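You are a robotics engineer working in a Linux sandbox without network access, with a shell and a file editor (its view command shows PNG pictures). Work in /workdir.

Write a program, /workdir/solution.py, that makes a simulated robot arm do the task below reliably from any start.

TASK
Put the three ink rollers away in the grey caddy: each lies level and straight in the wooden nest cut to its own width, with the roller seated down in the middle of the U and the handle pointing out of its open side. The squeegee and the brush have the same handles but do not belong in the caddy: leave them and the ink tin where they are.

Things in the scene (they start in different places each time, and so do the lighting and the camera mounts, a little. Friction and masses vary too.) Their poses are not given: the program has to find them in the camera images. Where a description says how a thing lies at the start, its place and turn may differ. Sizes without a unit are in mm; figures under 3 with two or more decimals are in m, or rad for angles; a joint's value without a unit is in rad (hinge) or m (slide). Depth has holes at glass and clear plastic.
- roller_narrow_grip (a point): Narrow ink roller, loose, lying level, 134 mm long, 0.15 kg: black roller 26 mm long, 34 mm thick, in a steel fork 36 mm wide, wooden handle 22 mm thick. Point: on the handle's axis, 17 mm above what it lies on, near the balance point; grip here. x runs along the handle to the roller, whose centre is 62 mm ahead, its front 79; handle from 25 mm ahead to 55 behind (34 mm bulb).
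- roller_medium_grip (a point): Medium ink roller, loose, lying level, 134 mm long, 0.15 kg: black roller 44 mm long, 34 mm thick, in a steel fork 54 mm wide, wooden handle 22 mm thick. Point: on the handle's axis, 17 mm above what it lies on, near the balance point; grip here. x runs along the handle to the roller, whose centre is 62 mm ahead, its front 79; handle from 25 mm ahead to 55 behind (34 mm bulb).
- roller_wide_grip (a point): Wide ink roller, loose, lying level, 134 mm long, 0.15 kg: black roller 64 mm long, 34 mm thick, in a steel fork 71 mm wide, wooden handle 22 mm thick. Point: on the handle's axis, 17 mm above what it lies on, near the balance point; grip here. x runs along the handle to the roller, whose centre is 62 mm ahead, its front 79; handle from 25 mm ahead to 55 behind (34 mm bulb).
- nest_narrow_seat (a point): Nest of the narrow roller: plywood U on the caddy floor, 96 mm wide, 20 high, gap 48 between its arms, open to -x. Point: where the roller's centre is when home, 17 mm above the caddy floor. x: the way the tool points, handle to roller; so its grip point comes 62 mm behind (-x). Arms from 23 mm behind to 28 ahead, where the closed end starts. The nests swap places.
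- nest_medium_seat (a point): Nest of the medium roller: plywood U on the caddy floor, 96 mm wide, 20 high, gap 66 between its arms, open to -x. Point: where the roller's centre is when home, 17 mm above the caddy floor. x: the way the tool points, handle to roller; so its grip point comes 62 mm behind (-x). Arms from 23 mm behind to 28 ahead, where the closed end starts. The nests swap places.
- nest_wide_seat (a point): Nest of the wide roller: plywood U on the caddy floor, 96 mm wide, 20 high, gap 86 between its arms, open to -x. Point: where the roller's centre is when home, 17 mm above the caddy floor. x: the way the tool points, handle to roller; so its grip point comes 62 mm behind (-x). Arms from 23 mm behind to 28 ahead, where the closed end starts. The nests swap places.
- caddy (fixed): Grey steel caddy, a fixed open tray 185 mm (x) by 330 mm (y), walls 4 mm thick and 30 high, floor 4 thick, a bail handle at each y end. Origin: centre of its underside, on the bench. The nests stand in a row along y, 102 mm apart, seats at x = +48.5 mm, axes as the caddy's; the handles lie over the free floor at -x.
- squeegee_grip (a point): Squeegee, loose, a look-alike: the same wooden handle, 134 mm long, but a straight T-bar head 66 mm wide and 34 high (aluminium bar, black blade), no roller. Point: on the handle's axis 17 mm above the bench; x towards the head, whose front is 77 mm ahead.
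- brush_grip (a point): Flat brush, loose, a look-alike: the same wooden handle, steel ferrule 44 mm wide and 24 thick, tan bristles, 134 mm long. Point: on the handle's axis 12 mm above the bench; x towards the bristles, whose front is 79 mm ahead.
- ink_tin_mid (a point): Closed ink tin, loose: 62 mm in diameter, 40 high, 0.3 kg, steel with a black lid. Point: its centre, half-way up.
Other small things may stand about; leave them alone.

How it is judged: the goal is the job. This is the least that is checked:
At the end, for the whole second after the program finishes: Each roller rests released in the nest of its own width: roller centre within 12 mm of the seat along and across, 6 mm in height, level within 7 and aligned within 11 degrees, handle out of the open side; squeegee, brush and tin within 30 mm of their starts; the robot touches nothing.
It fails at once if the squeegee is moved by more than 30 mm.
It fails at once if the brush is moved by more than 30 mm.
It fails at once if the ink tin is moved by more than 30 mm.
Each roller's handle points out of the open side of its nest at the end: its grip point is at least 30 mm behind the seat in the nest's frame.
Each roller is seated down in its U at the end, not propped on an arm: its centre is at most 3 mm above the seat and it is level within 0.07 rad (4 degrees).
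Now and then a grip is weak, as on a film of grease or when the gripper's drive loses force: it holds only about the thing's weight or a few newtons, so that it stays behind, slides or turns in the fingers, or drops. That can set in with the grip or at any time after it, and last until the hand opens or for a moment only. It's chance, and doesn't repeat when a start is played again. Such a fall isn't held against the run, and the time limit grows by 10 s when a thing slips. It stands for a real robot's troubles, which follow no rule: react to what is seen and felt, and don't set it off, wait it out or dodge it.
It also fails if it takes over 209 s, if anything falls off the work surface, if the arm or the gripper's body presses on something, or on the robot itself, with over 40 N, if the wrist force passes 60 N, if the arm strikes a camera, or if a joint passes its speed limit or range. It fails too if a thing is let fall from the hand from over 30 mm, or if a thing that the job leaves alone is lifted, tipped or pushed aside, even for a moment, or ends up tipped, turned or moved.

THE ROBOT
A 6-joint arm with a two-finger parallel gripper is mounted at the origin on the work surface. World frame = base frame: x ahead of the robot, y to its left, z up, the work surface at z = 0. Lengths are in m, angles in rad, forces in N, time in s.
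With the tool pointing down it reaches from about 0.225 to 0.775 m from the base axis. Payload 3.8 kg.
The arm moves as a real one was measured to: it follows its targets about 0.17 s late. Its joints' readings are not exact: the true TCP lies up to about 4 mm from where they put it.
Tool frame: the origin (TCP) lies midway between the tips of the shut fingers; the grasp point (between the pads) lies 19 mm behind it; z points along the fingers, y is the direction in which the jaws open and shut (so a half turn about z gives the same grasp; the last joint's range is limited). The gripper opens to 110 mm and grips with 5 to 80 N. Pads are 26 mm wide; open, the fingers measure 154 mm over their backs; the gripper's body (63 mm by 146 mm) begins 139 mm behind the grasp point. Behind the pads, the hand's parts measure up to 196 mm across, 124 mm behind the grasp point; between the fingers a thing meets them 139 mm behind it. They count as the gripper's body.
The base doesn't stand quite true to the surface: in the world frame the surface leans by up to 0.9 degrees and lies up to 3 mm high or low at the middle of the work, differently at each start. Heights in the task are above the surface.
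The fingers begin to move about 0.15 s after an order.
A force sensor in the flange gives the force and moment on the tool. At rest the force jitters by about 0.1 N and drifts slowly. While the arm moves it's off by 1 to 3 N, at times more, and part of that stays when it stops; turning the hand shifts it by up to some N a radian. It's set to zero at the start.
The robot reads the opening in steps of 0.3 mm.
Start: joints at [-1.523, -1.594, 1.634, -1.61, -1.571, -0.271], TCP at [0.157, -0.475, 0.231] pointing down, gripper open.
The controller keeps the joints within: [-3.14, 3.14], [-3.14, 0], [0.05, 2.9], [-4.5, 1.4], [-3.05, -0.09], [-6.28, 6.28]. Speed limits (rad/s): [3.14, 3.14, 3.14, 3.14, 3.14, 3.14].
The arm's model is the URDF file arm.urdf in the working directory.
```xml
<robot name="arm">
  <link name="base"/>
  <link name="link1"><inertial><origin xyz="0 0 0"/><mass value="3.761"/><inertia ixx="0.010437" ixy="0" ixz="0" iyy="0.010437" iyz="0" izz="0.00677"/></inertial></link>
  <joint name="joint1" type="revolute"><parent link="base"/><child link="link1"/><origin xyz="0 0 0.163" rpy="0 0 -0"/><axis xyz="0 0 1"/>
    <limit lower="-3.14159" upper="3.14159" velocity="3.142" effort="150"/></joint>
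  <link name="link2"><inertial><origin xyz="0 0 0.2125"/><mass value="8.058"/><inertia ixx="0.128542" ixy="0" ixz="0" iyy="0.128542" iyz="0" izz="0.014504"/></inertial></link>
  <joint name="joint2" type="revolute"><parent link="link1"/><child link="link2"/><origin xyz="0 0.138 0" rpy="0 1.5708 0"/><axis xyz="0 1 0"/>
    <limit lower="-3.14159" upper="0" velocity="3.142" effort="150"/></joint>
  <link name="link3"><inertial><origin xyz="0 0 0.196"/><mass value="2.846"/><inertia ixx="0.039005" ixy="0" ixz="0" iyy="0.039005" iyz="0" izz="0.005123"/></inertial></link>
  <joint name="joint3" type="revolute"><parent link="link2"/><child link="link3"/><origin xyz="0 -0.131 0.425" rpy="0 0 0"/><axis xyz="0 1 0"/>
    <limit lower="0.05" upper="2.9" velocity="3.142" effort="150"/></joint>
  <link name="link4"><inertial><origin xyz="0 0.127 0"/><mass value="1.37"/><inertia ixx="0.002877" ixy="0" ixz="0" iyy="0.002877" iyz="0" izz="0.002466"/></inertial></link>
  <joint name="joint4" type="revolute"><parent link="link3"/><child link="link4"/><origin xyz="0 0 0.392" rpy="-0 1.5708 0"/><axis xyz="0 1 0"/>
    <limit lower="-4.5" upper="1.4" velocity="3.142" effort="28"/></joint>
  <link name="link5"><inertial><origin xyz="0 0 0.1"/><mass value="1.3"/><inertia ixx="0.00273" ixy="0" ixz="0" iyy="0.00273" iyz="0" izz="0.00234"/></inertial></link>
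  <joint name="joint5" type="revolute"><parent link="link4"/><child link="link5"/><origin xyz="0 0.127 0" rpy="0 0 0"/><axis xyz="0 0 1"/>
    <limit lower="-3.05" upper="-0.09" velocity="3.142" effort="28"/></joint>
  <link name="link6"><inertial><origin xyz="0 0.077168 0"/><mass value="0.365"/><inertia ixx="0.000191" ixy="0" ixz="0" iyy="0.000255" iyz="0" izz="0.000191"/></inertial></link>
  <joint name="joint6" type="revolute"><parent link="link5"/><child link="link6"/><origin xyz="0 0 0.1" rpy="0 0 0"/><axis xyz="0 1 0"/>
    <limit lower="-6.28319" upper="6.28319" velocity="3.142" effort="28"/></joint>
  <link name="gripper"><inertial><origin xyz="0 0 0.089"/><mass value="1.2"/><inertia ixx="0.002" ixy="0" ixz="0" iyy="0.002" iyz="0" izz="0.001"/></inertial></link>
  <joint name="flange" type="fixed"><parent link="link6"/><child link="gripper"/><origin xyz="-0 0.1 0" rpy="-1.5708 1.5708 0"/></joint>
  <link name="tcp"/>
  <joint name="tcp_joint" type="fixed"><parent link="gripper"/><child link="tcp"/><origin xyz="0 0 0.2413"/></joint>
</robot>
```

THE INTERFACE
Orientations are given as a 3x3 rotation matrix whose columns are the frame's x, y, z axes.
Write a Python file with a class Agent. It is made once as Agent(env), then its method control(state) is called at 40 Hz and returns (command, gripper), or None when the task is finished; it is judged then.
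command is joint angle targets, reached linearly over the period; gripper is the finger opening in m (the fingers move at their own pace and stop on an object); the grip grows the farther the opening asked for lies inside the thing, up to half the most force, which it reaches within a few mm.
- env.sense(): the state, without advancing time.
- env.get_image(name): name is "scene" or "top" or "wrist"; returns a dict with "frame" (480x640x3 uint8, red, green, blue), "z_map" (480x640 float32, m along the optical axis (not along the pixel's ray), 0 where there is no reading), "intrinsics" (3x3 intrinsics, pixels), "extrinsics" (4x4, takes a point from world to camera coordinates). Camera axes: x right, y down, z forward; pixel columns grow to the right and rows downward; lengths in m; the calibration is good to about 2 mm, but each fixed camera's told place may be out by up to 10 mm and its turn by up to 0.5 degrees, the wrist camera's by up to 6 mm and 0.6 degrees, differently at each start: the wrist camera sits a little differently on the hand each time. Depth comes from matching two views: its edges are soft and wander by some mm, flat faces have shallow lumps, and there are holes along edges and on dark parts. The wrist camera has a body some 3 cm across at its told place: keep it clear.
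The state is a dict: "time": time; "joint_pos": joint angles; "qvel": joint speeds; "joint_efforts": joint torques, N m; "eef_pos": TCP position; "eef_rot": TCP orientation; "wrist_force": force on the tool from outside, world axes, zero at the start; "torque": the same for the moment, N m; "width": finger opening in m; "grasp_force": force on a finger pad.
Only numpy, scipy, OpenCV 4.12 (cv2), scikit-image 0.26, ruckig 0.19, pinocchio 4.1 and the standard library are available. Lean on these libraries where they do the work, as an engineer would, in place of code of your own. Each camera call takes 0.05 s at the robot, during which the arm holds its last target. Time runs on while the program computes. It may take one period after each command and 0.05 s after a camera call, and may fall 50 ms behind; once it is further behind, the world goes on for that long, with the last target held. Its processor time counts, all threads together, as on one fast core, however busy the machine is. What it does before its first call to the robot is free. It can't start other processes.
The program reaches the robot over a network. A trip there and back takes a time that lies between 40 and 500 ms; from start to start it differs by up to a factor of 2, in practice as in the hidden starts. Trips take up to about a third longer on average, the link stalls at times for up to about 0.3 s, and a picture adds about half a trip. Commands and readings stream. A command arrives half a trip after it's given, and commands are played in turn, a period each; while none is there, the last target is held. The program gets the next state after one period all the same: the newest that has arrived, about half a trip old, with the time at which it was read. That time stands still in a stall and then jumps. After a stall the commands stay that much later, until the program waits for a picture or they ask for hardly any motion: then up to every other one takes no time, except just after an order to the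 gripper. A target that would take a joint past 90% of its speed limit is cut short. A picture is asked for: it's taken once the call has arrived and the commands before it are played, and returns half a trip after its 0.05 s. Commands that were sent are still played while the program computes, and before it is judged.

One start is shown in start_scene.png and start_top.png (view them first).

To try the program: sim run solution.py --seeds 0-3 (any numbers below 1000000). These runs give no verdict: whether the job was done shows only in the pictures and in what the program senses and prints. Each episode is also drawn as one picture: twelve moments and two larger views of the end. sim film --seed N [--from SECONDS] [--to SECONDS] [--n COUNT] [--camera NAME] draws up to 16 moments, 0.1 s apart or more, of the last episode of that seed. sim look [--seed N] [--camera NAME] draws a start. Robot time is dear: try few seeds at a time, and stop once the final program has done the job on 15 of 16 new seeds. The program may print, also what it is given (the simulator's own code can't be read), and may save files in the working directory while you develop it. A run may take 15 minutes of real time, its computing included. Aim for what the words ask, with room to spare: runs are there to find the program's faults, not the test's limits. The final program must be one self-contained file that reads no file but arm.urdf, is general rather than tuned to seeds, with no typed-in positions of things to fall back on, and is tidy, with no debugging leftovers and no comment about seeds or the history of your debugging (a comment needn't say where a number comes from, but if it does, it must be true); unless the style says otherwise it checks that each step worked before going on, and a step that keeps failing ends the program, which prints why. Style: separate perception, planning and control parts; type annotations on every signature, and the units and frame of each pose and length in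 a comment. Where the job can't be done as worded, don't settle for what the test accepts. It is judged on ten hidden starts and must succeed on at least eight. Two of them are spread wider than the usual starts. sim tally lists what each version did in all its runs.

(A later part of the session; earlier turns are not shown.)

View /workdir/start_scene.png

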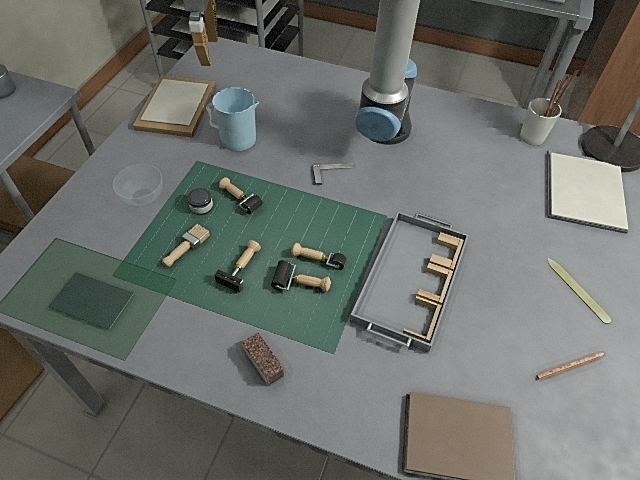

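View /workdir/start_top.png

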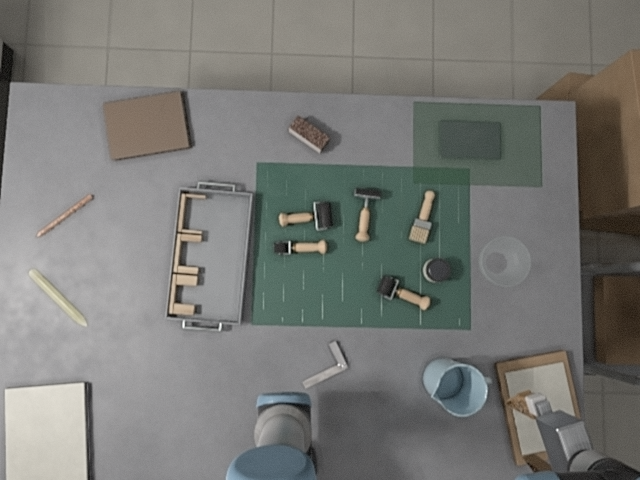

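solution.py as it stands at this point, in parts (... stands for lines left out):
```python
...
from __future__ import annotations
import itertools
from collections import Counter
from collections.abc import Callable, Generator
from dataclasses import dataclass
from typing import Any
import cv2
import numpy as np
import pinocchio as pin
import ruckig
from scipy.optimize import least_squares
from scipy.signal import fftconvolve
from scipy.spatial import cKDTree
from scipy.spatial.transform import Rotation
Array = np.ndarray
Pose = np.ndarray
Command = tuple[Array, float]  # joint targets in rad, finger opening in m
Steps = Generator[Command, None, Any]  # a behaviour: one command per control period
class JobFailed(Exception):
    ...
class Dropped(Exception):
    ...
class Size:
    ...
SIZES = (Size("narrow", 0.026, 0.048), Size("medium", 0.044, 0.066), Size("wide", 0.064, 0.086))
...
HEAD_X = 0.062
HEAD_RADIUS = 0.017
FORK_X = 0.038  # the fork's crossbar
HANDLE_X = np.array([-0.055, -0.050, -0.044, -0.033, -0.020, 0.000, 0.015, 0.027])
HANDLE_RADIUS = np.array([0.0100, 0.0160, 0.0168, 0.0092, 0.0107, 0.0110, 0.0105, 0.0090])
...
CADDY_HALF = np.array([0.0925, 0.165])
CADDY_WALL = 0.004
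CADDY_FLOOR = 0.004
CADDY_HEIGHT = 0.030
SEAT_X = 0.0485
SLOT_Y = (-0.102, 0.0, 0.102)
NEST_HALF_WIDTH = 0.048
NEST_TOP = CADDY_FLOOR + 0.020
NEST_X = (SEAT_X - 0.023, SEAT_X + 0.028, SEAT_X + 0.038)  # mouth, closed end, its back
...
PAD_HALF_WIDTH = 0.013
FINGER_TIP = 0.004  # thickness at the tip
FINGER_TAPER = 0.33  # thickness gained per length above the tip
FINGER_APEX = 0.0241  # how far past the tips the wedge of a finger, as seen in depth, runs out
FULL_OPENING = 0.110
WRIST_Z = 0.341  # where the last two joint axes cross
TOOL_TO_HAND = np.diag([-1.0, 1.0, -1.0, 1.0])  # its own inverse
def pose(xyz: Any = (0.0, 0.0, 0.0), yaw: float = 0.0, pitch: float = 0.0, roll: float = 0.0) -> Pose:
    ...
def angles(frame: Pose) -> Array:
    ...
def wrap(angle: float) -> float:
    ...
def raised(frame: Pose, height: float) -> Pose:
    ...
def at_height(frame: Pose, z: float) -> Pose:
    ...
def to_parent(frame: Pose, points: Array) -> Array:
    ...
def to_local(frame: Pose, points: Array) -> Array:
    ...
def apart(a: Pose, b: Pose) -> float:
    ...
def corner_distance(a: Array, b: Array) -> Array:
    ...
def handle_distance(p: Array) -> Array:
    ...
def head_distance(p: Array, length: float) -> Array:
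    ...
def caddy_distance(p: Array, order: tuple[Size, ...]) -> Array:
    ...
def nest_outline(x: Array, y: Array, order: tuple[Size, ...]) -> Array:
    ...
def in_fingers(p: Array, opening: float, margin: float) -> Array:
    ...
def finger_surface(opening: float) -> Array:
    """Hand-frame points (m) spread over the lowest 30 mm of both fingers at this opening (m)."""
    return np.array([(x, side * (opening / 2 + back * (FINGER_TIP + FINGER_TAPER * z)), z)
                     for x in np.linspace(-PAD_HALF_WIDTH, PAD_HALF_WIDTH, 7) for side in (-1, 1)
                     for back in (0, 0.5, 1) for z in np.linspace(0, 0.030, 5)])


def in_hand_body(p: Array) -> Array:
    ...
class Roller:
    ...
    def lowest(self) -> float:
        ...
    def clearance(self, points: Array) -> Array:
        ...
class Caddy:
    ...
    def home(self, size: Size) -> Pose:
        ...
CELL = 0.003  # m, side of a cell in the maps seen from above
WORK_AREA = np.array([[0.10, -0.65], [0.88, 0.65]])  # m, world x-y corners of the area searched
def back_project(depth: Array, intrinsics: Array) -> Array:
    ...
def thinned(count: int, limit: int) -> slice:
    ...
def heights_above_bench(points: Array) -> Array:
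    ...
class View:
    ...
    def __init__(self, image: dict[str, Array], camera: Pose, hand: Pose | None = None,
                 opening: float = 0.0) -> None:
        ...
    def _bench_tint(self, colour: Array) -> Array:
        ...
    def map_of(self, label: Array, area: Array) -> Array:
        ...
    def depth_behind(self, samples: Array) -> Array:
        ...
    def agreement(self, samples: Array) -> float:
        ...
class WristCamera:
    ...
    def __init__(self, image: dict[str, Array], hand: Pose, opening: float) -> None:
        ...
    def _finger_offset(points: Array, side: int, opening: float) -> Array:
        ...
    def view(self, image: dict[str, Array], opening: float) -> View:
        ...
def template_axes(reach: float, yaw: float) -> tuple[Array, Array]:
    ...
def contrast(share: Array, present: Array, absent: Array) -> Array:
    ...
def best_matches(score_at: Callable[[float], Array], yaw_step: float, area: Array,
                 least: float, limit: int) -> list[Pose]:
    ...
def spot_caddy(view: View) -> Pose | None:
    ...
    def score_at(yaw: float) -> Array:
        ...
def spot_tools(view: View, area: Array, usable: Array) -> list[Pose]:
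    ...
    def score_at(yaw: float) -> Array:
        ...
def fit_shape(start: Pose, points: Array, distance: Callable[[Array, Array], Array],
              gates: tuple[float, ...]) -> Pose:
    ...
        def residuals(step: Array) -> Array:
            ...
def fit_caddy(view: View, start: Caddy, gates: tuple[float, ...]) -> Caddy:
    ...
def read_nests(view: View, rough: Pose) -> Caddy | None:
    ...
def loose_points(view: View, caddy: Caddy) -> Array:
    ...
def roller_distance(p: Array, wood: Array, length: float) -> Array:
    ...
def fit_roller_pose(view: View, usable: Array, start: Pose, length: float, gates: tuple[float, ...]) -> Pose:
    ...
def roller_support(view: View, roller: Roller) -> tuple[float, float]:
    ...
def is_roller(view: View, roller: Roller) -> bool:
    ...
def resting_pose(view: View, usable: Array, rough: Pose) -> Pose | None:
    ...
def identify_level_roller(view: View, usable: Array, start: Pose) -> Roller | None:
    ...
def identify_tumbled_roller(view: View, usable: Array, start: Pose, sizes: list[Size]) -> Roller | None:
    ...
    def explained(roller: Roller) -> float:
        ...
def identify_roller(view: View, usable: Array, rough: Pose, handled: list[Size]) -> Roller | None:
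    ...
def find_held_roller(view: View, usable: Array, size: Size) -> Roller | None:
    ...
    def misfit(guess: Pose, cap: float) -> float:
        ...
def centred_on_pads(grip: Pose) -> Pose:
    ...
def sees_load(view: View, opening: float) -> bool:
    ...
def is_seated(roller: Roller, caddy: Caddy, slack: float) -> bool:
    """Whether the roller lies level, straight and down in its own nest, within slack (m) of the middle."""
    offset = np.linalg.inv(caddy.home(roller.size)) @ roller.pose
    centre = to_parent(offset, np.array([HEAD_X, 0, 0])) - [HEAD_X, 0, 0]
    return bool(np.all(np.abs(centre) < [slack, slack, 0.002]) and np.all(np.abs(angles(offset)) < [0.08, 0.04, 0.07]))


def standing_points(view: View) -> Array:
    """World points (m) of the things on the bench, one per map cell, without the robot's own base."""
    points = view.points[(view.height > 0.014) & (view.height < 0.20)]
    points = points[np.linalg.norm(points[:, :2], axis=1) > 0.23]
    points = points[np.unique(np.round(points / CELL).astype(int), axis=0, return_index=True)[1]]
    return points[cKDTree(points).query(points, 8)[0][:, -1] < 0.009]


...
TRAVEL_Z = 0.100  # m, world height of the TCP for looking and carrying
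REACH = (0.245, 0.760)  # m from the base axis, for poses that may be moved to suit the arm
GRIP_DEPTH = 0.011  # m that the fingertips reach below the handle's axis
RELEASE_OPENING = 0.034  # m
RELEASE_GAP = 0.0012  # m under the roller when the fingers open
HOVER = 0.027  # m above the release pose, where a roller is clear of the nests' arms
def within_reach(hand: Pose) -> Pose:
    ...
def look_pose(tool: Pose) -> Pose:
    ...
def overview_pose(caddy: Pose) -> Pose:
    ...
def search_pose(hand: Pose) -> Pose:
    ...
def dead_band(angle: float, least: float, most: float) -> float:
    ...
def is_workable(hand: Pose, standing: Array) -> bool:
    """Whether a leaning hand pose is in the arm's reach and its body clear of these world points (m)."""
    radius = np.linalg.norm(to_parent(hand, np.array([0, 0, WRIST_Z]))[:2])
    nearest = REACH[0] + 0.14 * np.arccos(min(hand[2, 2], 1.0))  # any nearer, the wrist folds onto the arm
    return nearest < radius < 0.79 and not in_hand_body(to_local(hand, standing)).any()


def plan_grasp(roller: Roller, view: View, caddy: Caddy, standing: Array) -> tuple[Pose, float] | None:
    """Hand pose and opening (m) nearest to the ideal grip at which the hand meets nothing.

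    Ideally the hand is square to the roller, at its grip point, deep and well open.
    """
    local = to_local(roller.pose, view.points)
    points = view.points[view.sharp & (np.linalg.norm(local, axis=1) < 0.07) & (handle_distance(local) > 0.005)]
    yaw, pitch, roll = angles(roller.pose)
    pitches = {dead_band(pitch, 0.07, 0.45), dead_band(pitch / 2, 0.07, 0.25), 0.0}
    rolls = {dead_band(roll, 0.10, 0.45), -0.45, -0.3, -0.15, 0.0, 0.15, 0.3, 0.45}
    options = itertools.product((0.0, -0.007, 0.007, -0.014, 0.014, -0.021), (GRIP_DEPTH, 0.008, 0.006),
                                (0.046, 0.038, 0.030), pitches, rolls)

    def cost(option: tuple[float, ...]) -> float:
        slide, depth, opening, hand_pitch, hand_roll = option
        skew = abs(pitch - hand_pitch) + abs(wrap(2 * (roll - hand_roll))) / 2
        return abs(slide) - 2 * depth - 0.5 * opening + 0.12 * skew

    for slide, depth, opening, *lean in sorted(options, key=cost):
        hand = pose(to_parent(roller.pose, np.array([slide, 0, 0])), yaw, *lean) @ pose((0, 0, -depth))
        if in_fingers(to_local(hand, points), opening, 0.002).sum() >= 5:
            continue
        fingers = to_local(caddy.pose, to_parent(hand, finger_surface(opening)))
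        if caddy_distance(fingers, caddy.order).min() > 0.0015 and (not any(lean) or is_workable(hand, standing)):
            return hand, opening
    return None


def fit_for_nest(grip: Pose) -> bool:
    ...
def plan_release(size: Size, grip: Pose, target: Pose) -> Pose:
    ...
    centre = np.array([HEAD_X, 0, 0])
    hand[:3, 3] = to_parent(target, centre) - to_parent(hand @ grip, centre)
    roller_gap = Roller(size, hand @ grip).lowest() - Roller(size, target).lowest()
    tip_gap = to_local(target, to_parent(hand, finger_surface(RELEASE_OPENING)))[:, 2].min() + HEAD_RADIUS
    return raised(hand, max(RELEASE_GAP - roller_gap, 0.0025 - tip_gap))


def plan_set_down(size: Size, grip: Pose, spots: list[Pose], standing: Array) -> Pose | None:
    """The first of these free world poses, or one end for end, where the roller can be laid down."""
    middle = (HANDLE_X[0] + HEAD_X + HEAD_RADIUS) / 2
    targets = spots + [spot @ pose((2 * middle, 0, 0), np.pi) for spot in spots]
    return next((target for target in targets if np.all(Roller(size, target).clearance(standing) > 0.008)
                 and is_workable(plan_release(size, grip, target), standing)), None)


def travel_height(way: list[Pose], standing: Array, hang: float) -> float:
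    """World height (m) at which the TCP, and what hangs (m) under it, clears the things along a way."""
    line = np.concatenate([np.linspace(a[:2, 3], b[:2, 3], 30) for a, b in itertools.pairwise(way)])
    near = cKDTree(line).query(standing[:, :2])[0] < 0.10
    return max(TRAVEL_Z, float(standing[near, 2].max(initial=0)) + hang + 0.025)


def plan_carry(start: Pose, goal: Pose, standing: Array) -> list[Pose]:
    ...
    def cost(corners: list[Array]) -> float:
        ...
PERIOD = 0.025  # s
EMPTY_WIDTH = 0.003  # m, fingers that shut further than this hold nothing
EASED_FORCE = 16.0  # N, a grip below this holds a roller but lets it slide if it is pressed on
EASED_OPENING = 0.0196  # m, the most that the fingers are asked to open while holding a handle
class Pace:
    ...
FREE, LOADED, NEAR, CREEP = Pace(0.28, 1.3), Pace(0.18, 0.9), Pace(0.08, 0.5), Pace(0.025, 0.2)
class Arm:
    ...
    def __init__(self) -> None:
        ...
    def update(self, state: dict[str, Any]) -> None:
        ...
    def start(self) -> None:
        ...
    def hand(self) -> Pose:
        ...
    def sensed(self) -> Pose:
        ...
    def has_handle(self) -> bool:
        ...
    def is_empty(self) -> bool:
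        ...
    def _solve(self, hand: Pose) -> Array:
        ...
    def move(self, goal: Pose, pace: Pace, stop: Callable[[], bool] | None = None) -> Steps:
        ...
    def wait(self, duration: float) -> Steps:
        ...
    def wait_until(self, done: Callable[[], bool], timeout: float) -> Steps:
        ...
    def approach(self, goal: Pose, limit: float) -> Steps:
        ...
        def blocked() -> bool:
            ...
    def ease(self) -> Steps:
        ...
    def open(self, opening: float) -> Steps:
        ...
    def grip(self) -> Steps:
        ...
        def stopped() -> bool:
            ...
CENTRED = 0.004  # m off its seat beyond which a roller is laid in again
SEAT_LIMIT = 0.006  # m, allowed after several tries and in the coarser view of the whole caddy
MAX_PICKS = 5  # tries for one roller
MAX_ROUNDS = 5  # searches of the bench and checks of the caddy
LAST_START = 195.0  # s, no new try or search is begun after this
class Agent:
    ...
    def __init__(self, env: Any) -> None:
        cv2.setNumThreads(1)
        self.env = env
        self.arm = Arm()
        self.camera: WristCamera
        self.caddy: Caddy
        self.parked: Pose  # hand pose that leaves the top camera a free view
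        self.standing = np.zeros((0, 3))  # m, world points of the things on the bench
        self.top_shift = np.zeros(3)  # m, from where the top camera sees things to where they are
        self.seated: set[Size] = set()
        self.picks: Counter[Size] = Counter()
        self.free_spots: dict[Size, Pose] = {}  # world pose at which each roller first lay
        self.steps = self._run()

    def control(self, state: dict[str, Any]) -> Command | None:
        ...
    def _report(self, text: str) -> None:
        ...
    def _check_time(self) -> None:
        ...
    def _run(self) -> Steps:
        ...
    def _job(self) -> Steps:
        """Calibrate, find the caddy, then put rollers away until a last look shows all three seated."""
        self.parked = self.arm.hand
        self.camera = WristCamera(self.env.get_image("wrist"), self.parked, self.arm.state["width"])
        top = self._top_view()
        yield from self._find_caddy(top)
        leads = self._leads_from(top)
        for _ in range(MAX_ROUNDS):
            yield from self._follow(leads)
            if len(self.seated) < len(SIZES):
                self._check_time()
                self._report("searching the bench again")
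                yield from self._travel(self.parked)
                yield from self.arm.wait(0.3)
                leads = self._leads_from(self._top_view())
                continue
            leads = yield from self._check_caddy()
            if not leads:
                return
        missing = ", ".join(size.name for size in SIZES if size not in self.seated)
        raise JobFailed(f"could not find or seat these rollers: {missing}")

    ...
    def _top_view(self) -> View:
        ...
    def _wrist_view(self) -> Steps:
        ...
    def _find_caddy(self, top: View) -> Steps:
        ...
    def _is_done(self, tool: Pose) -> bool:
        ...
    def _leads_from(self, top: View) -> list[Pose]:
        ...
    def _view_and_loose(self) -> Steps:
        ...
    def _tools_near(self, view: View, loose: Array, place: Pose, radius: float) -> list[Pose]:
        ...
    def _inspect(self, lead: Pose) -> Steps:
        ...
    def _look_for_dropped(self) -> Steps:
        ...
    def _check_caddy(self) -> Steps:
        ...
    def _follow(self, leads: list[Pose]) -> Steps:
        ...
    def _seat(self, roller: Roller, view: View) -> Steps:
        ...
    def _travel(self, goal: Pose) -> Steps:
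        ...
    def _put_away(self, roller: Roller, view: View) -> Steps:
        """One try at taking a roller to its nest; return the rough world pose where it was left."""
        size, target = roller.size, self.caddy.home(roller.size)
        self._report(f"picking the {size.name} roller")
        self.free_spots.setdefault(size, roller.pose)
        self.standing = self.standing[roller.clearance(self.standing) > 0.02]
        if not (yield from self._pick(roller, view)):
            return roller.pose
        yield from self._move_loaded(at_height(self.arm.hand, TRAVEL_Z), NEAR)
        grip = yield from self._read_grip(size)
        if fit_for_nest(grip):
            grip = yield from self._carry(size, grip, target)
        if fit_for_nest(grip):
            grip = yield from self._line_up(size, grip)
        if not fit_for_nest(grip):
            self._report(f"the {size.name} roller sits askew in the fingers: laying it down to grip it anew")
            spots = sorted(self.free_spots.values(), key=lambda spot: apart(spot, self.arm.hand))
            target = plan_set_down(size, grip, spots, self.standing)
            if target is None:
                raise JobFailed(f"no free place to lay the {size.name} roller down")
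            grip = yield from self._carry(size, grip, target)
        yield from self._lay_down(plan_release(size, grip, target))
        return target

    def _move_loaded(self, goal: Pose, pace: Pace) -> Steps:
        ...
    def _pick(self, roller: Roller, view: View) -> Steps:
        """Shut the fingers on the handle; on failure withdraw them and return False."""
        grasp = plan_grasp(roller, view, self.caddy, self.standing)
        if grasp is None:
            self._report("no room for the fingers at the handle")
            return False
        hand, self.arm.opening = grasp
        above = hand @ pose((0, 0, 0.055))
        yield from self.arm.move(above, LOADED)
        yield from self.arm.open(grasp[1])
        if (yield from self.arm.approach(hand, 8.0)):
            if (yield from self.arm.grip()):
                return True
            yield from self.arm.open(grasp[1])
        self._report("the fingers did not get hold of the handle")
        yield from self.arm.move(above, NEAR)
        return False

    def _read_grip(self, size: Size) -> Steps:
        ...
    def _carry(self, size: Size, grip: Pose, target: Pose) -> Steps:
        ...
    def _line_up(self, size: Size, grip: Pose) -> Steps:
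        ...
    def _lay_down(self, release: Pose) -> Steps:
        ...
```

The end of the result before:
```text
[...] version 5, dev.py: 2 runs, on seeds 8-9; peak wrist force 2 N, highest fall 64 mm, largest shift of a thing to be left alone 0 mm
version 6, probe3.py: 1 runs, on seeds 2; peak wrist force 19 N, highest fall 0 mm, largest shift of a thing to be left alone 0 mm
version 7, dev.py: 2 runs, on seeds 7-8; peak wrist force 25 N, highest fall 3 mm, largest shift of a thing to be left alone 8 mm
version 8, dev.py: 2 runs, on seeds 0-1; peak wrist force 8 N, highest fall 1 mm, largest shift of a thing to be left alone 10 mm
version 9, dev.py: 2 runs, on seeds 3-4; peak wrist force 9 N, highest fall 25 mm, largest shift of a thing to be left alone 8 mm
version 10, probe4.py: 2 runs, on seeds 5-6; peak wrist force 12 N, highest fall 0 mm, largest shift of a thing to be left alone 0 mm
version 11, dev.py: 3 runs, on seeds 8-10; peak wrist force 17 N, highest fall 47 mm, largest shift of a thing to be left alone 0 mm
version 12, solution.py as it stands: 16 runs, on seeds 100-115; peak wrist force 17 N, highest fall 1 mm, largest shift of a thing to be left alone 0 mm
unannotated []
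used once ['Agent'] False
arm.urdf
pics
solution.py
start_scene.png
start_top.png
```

```bash
cd /workdir; sim film --seed 0 --from 63 --to 71 --n 16 --camera wrist; sim film --seed 0 --from 63 --to 71 --n 12 --camera top
```

```text
picture: /workdir/pics/part_4_0.png
picture: /workdir/pics/part_5_0.png
```

View /workdir/pics/part_4_0.png

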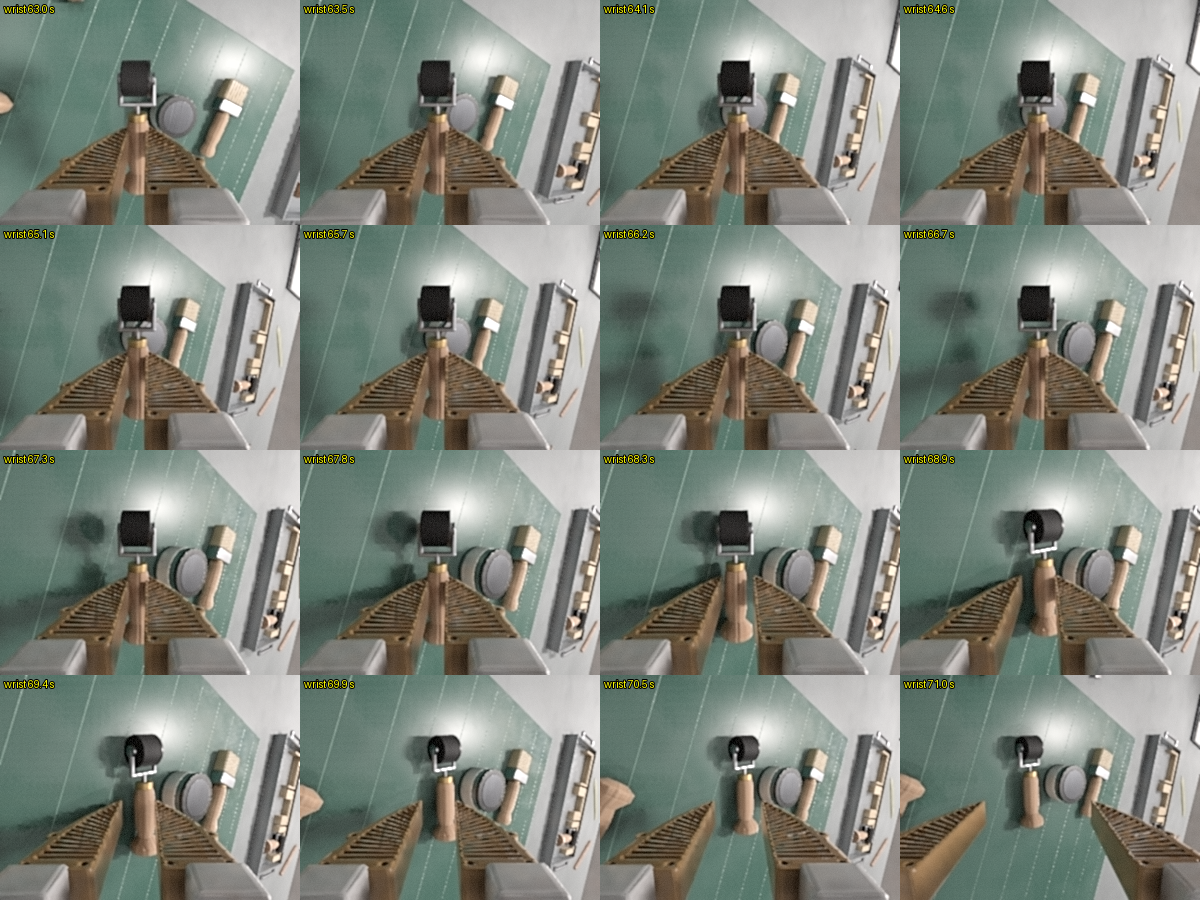

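```bash
cd /workdir; sim film --seed 1 --from 11 --to 26 --n 16 --camera wrist
```

View /workdir/pics/part_6_1.png

```text
picture: /workdir/pics/part_6_1.png
```

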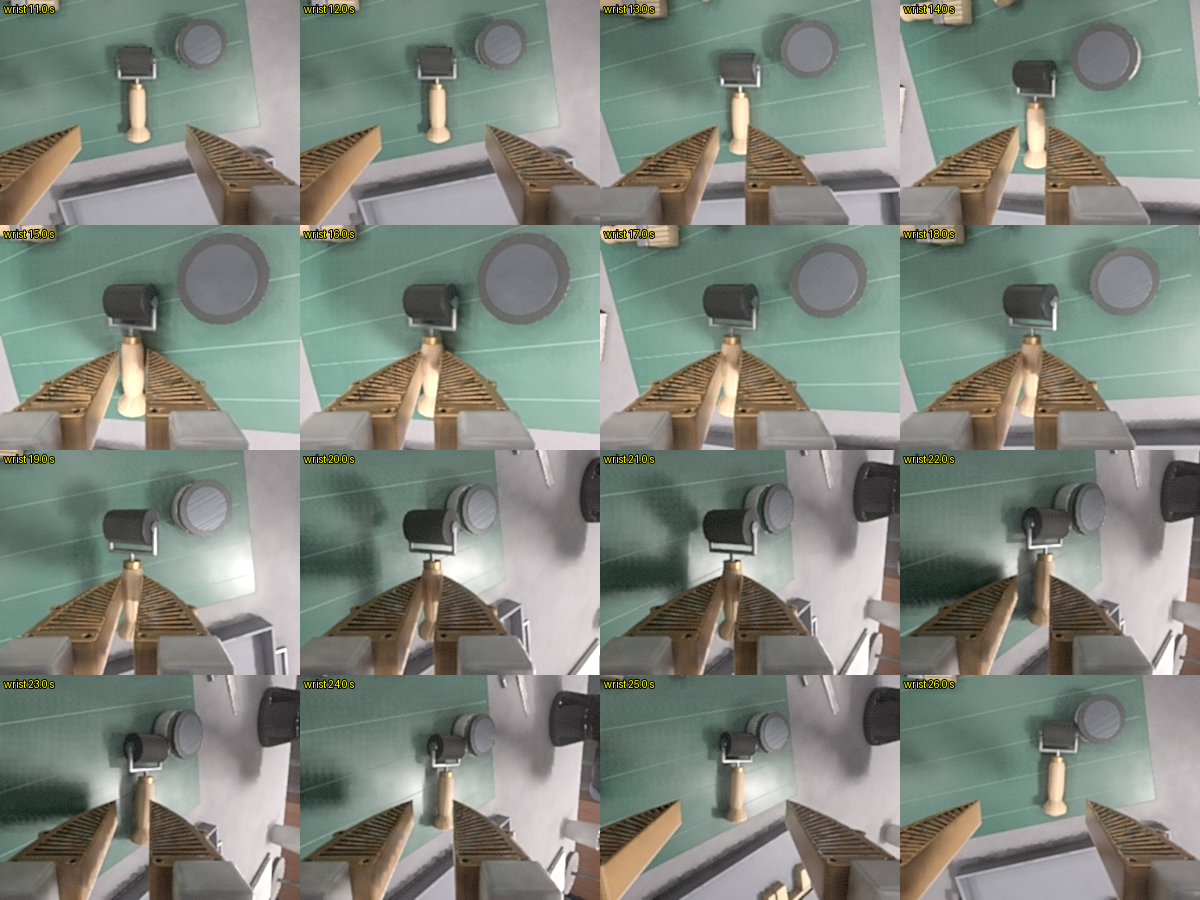

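```bash
cd /workdir; python3 - <<'E'
s=open('/workdir/solution.py').read()
def rep(a,b):
    global s
    assert s.count(a)==1,(s.count(a),a)
    s=s.replace(a,b)
def between(a,b,new):
    global s
    i=s.index(a);j=s.index(b,i);s=s[:i]+new+s[j:]
rep("the lowest 30 mm of both","the lowest 60 mm of both")
rep("np.linspace(0, 0.030, 5)","np.linspace(0, 0.060, 9)")
rep("(np.linalg.norm(local, axis=1) < 0.07)","(np.linalg.norm(local, axis=1) < 0.09)")
between("def plan_set_down(","def travel_height(",'''def plan_set_down(size: Size, grip: Pose, hand: Pose, places: list[Pose], standing: Array) -> Pose | None:
    """World pose, at or between these places, with most room for the hand to lay a roller down.

    A roller let go askew topples sideways, so room counts for more than a short way from the hand.
    """
    middle = (HANDLE_X[0] + HEAD_X + HEAD_RADIUS) / 2
    centres = [np.mean([place[:2, 3] for place in group], axis=0)
               for count in (1, 2, 3) for group in itertools.combinations(places, count)]
    targets = [pose((*centre, HEAD_RADIUS), yaw) @ pose((-middle, 0, 0))
               for centre in centres for yaw in np.radians(np.arange(0, 360, 30))]
    things, fingers = cKDTree(standing), finger_surface(RELEASE_OPENING)
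    options = []
    for target in targets:
        release = plan_release(size, grip, target)
        room = min(Roller(size, target).clearance(standing).min(), things.query(to_parent(release, fingers))[0].min())
        if room > 0.015 and is_workable(release, standing):
            effort = 0.02 * apart(target, hand) + 0.002 * abs(wrap(angles(target)[0] - angles(hand)[0]))
            options.append((min(room, 0.055) - effort, target))
    return max(options, key=lambda option: option[0])[1] if options else None


''')
rep("def standing_points(",'''def bench_level(view: View, place: Pose) -> float:
    """World height (m) of the bench around a world pose."""
    bench = view.points[np.abs(view.height) < 0.004]
    nearest = np.argsort(np.linalg.norm(bench[:, :2] - place[:2, 3], axis=1))[:5000]
    return float(np.median(bench[nearest, 2]))


def standing_points(''')
rep("        self.free_spots: dict[Size, Pose] = {}  # world pose at which each roller first lay\n","        self.first_places: list[Pose] = []  # rough world poses at which the rollers first lay\n")
rep("        self.free_spots.setdefault(size, roller.pose)\n","")
rep("""        leads = self._leads_from(top)
        for _""","""        leads = self._leads_from(top)
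        self.first_places = leads[:len(SIZES)]
        for _""")
between("            spots = sorted(self.free_spots","            if target is None","            target = plan_set_down(size, grip, self.arm.hand, self.first_places, self.standing)\n")
rep("""            grip = yield from self._carry(size, grip, target)
        yield from self._lay_down""","""            grip = yield from self._carry(size, grip, target)
            target = at_height(target, bench_level((yield from self._wrist_view()), target) + HEAD_RADIUS)
        yield from self._lay_down""")
open('/workdir/solution.py','w').write(s)
E
awk 'length>120{print FNR}' solution.py
cat solution.py > dev.py; cat >> dev.py <<'E'

_pg=plan_grasp; _sd=plan_set_down
def plan_set_down(size,grip,hand,places,st):
    t=_sd(size,grip,hand,places,st); print('      grip',np.degrees(angles(grip)).round(),'spot',t is not None and (t[:3,3].round(3),Roller(size,t).clearance(st).min().round(3))); return t
class Agent(Agent):
    # first pick of each roller is made with the hand askew, so that the real set-down has to run
    def _pick(s,roller,view):
        if s.picks[roller.size]==1 and roller.size.name!='wide':
            skew=pose(roll=.45) if roller.size.name=='narrow' else pose(pitch=.42)
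            for k in (skew,np.linalg.inv(skew)):
                h=roller.pose@k@pose((0,0,-.006))
                if is_workable(h,s.standing) and cKDTree(s.standing).query(to_parent(h,finger_surface(.03)))[0].min()>.015:
                    globals()['plan_grasp']=lambda *a:(h,.03); break
        r=yield from super()._pick(roller,view); globals()['plan_grasp']=_pg; return r
E
sim run dev.py --seeds 0-1; sim tally | tail -1
```

```text
seed 0: ran (138.35 s, 5.62 s of it while the program computed)
  peaks (forces smoothed over 0.04 s; joint_speed as a share of its limit): {'wrist_N': 4.86, 'joint_speed': 0.56}
  printed:
    [   6.7 s] nests: medium, narrow, wide
    [  10.7 s] picking the medium roller
    [  18.2 s] the medium roller sits askew in the fingers: laying it down to grip it anew
          grip [ 0. 24. -0.] spot (array([ 0.639, -0.11 ,  0.017]), np.float64(0.07))
    [  33.7 s] picking the medium roller
    [  55.9 s] the medium roller is seated
    [  59.4 s] picking the narrow roller
    [  66.8 s] the narrow roller sits askew in the fingers: laying it down to grip it anew
          grip [ 0. -0. 27.] spot (array([ 0.659, -0.11 ,  0.017]), np.float64(0.069))
    [  82.5 s] picking the narrow roller
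    [ 104.5 s] the narrow roller is seated
    [ 108.6 s] picking the wide roller
    [ 134.1 s] the wide roller is seated
    [ 136.7 s] done: all three rollers are seated
seed 1: ran (140.67 s, 5.09 s of it while the program computed)
  peaks (forces smoothed over 0.04 s; joint_speed as a share of its limit): {'wrist_N': 4.7, 'joint_speed': 0.45}
  printed:
    [   6.5 s] nests: wide, medium, narrow
    [  11.0 s] picking the medium roller
    [  18.6 s] the medium roller sits askew in the fingers: laying it down to grip it anew
          grip [  0. -24.  -0.] spot (array([0.502, 0.035, 0.017]), np.float64(0.058))
    [  33.8 s] picking the medium roller
    [  57.7 s] the medium roller is seated
    [  61.6 s] picking the narrow roller
    [  69.2 s] the narrow roller sits askew in the fingers: laying it down to grip it anew
          grip [ -0.   0. -26.] spot (array([0.518, 0.019, 0.017]), np.float64(0.059))
    [  87.4 s] picking the narrow roller
    [ 108.2 s] the narrow roller is seated
    [ 112.5 s] picking the wide roller
    [ 136.2 s] the wide roller is seated
    [ 139.0 s] done: all three rollers are seated
seed 0 drawn, picture: /workdir/pics/film_46_0.png
seed 1 drawn, picture: /workdir/pics/film_46_1.png
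2 run
The program as it stands hasn't run.
```

```bash
cd /workdir; for r in 200-203 204-207 208-211 212-215; do sim run solution.py --seeds $r | grep -v -e "picking" -e "is seated" -e "printed:" -e drawn -e nests: | sed 's/(forces smoothed.*limit)//'; done; sim tally | tail -2
python3 - <<'E'
import cv2,glob,numpy as np
for k in range(2):
    T=[]
    for s in range(200+8*k,208+8*k):
        I=cv2.imread(glob.glob(f'pics/film_*_{s}.png')[0])
        a=cv2.resize(I[50:180,50:270],None,fx=1.3,fy=1.3,interpolation=cv2.INTER_CUBIC);b=cv2.resize(I[500:630,950:1170],None,fx=1.3,fy=1.3,interpolation=cv2.INTER_CUBIC)
        t=np.hstack([np.vstack([a,b]),I[675:675+338,:600]]);cv2.putText(t,str(s),(5,20),0,.7,(0,255,255),2);T.append(t)
    cv2.imwrite(f'pics/ends{k}.png',np.vstack([np.hstack(T[i:i+2]) for i in range(0,8,2)]))
E
rm -rf dev.py __pycache__
```

View /workdir/pics/ends0.png

View /workdir/pics/ends1.png

```text
seed 200: ran (83.18 s, 4.46 s of it while the program computed)
  peaks : {'wrist_N': 6.01, 'joint_speed': 0.36}
    [  81.5 s] done: all three rollers are seated
seed 201: ran (87.18 s, 4.28 s of it while the program computed)
  peaks : {'wrist_N': 2.16, 'joint_speed': 0.57}
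    [  85.4 s] done: all three rollers are seated
seed 202: ran (105.81 s, 5.27 s of it while the program computed)
  peaks : {'wrist_N': 3.51, 'joint_speed': 0.53}
    [  73.1 s] the wide roller has slipped out
    [ 104.2 s] done: all three rollers are seated
seed 203: ran (116.67 s, 5.03 s of it while the program computed)
  peaks : {'wrist_N': 10.85, 'joint_speed': 0.33}
    [  42.8 s] the wide roller has slipped out
    [  83.1 s] the medium roller has slipped out
    [ 115.0 s] done: all three rollers are seated
4 run
seed 204: ran (119.99 s, 6.33 s of it while the program computed)
  peaks : {'wrist_N': 9.51, 'joint_speed': 0.57}
    [  14.1 s] no roller here
    [  23.0 s] the wide roller has slipped out
    [ 118.3 s] done: all three rollers are seated
seed 205: ran (88.09 s, 5.08 s of it while the program computed)
  peaks : {'wrist_N': 2.35, 'joint_speed': 0.54}
    [  86.4 s] done: all three rollers are seated
seed 206: ran (99.81 s, 4.61 s of it while the program computed)
  peaks : {'wrist_N': 2.36, 'joint_speed': 0.59}
    [  98.0 s] done: all three rollers are seated
seed 207: ran (89.77 s, 5.64 s of it while the program computed)
  peaks : {'wrist_N': 2.5, 'joint_speed': 0.55}
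    [  88.1 s] done: all three rollers are seated
4 run
seed 208: ran (92.05 s, 4.17 s of it while the program computed)
  peaks : {'wrist_N': 2.4, 'joint_speed': 0.38}
    [  90.4 s] done: all three rollers are seated
seed 209: ran (88.83 s, 5.46 s of it while the program computed)
  peaks : {'wrist_N': 2.08, 'joint_speed': 0.44}
    [  87.1 s] done: all three rollers are seated
seed 210: ran (110.82 s, 5.41 s of it while the program computed)
  peaks : {'wrist_N': 6.22, 'joint_speed': 0.44}
    [  15.1 s] the medium roller has slipped out
    [  47.8 s] no roller here
    [ 109.1 s] done: all three rollers are seated
seed 211: ran (83.22 s, 5.52 s of it while the program computed)
  peaks : {'wrist_N': 2.28, 'joint_speed': 0.53}
    [  81.6 s] done: all three rollers are seated
4 run
seed 212: ran (99.24 s, 5.68 s of it while the program computed)
  peaks : {'wrist_N': 2.0, 'joint_speed': 0.44}
    [  97.5 s] done: all three rollers are seated
seed 213: ran (100.07 s, 5.98 s of it while the program computed)
  peaks : {'wrist_N': 6.91, 'joint_speed': 0.56}
    [  38.8 s] the medium roller has slipped out
    [  98.5 s] done: all three rollers are seated
seed 214: ran (105.24 s, 5.73 s of it while the program computed)
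  peaks : {'wrist_N': 2.67, 'joint_speed': 0.38}
    [ 103.6 s] done: all three rollers are seated
seed 215: ran (91.53 s, 5.28 s of it while the program computed)
  peaks : {'wrist_N': 2.34, 'joint_speed': 0.45}
    [  89.9 s] done: all three rollers are seated
4 run
version 13, dev.py: 2 runs, on seeds 0-1; peak wrist force 5 N, highest fall 0 mm, largest shift of a thing to be left alone 0 mm
version 14, solution.py as it stands: 16 runs, on seeds 200-215; peak wrist force 11 N, highest fall 1 mm, largest shift of a thing to be left alone 0 mm
```

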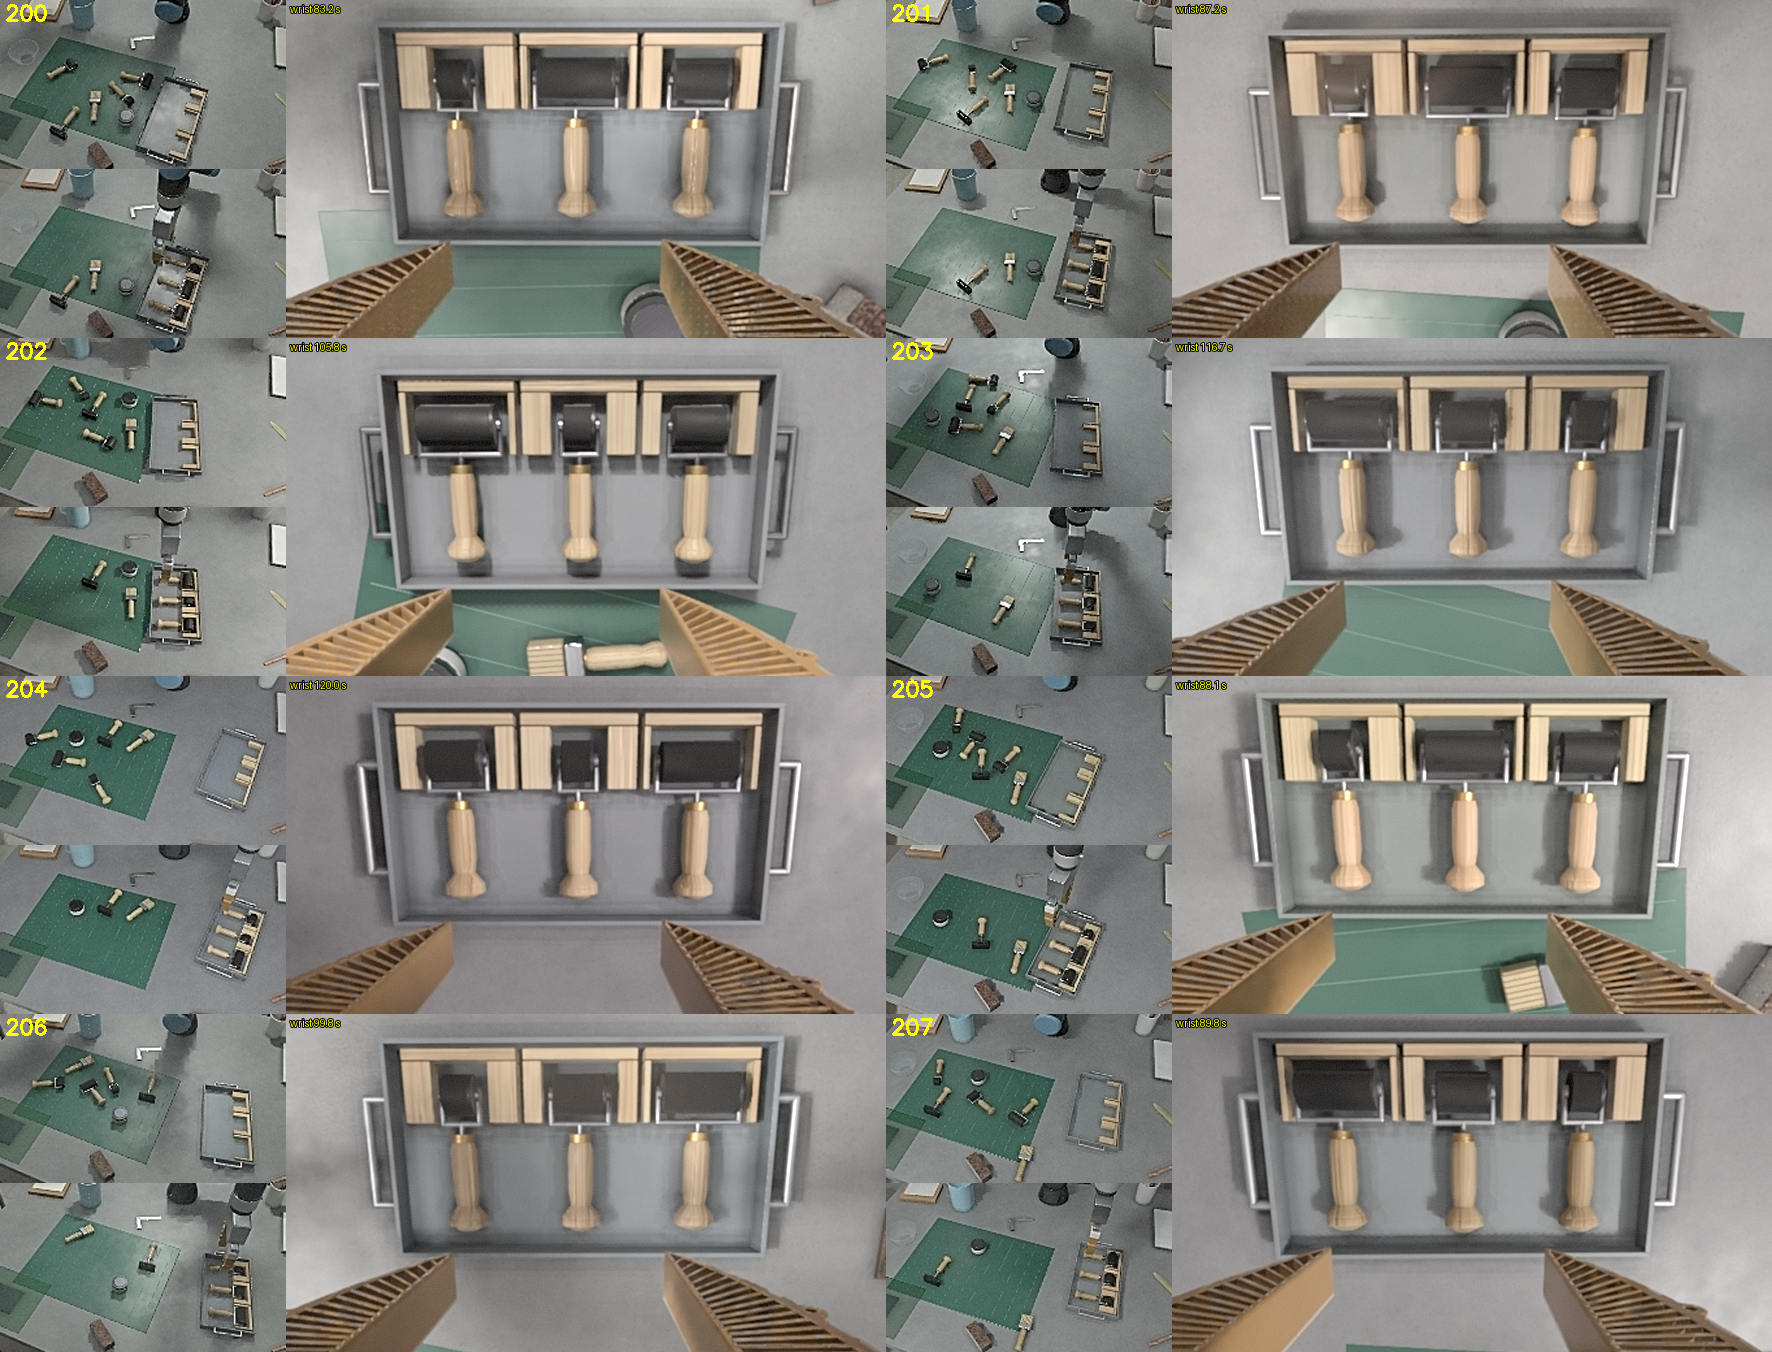

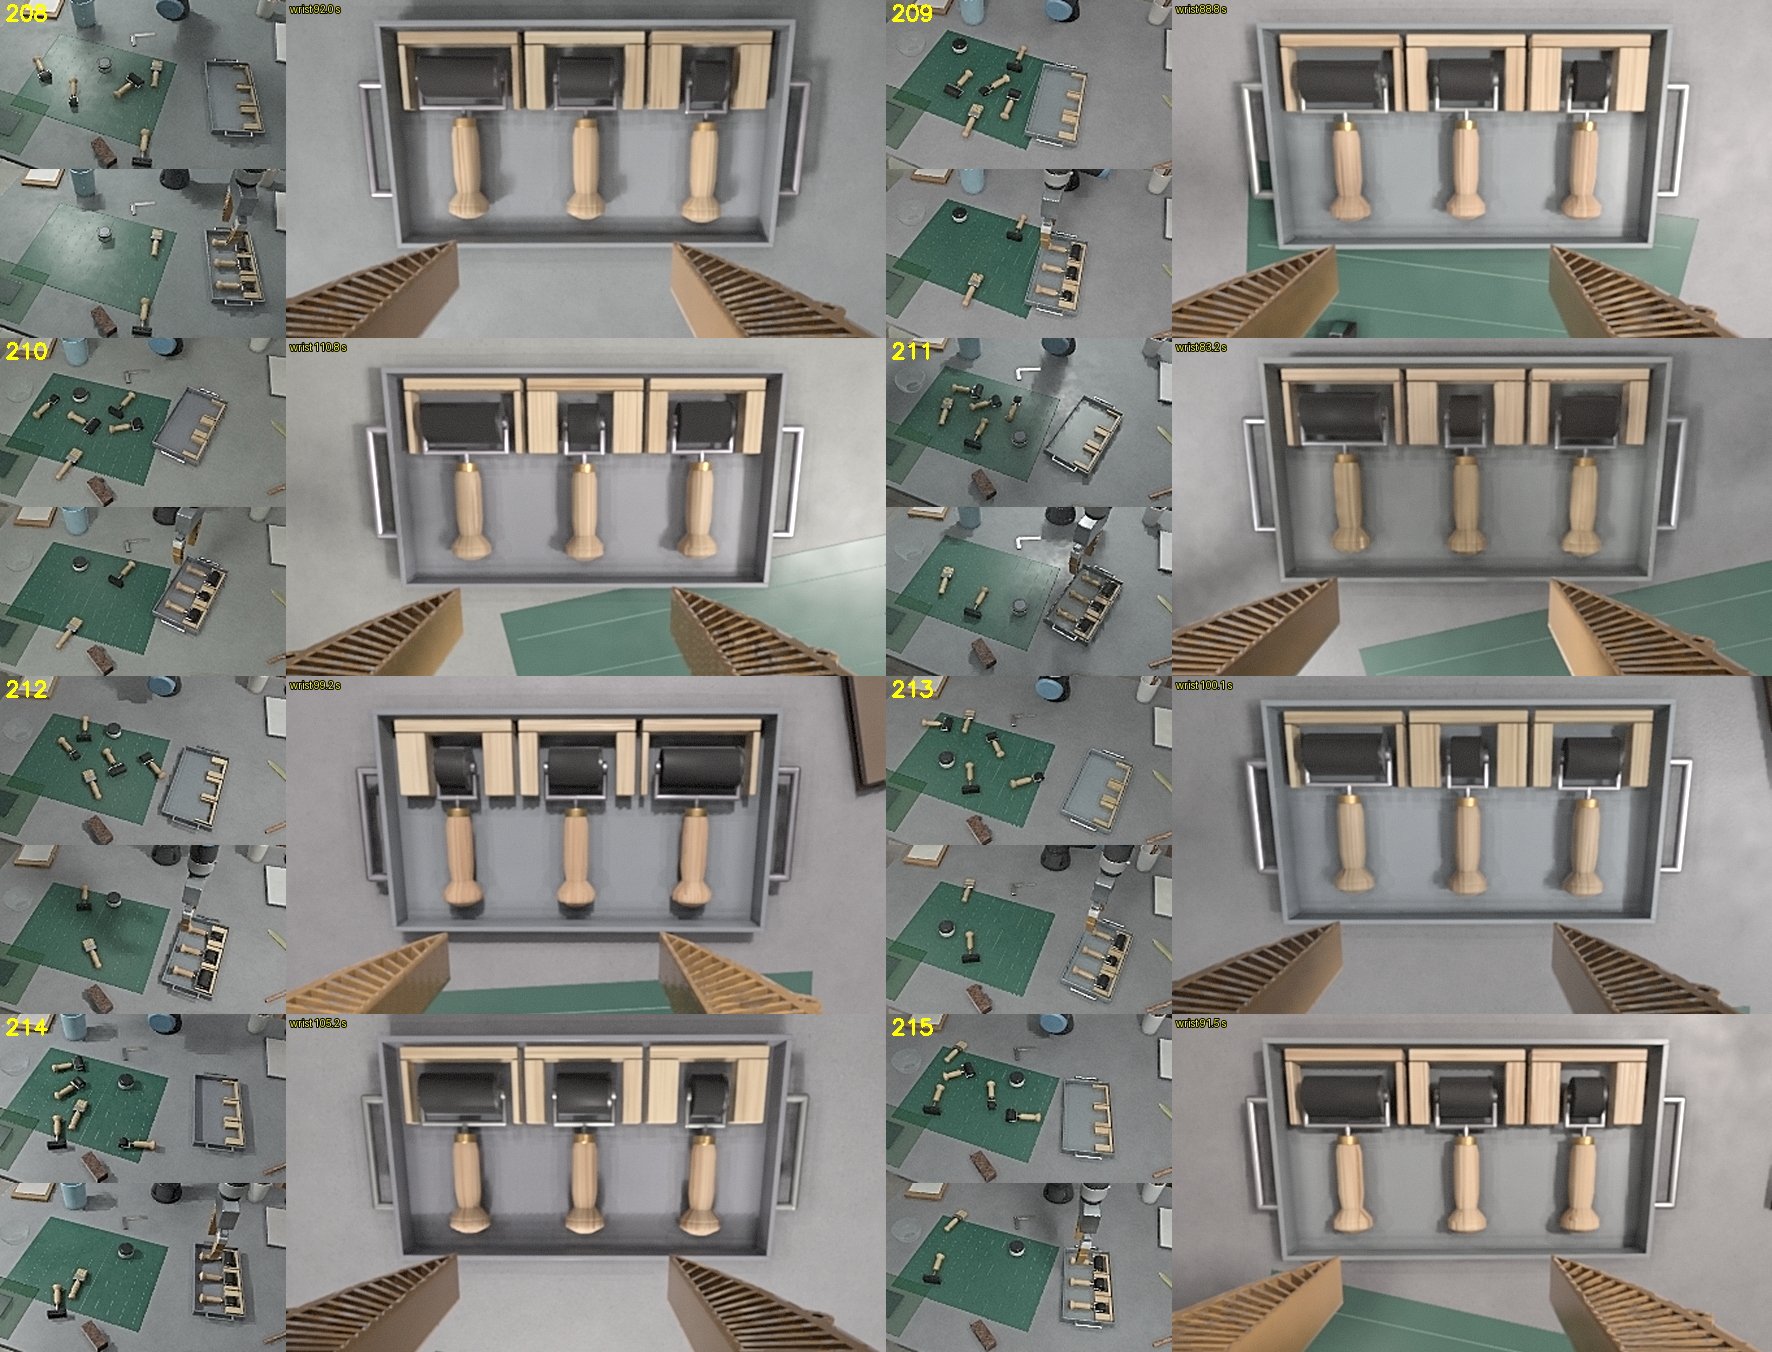

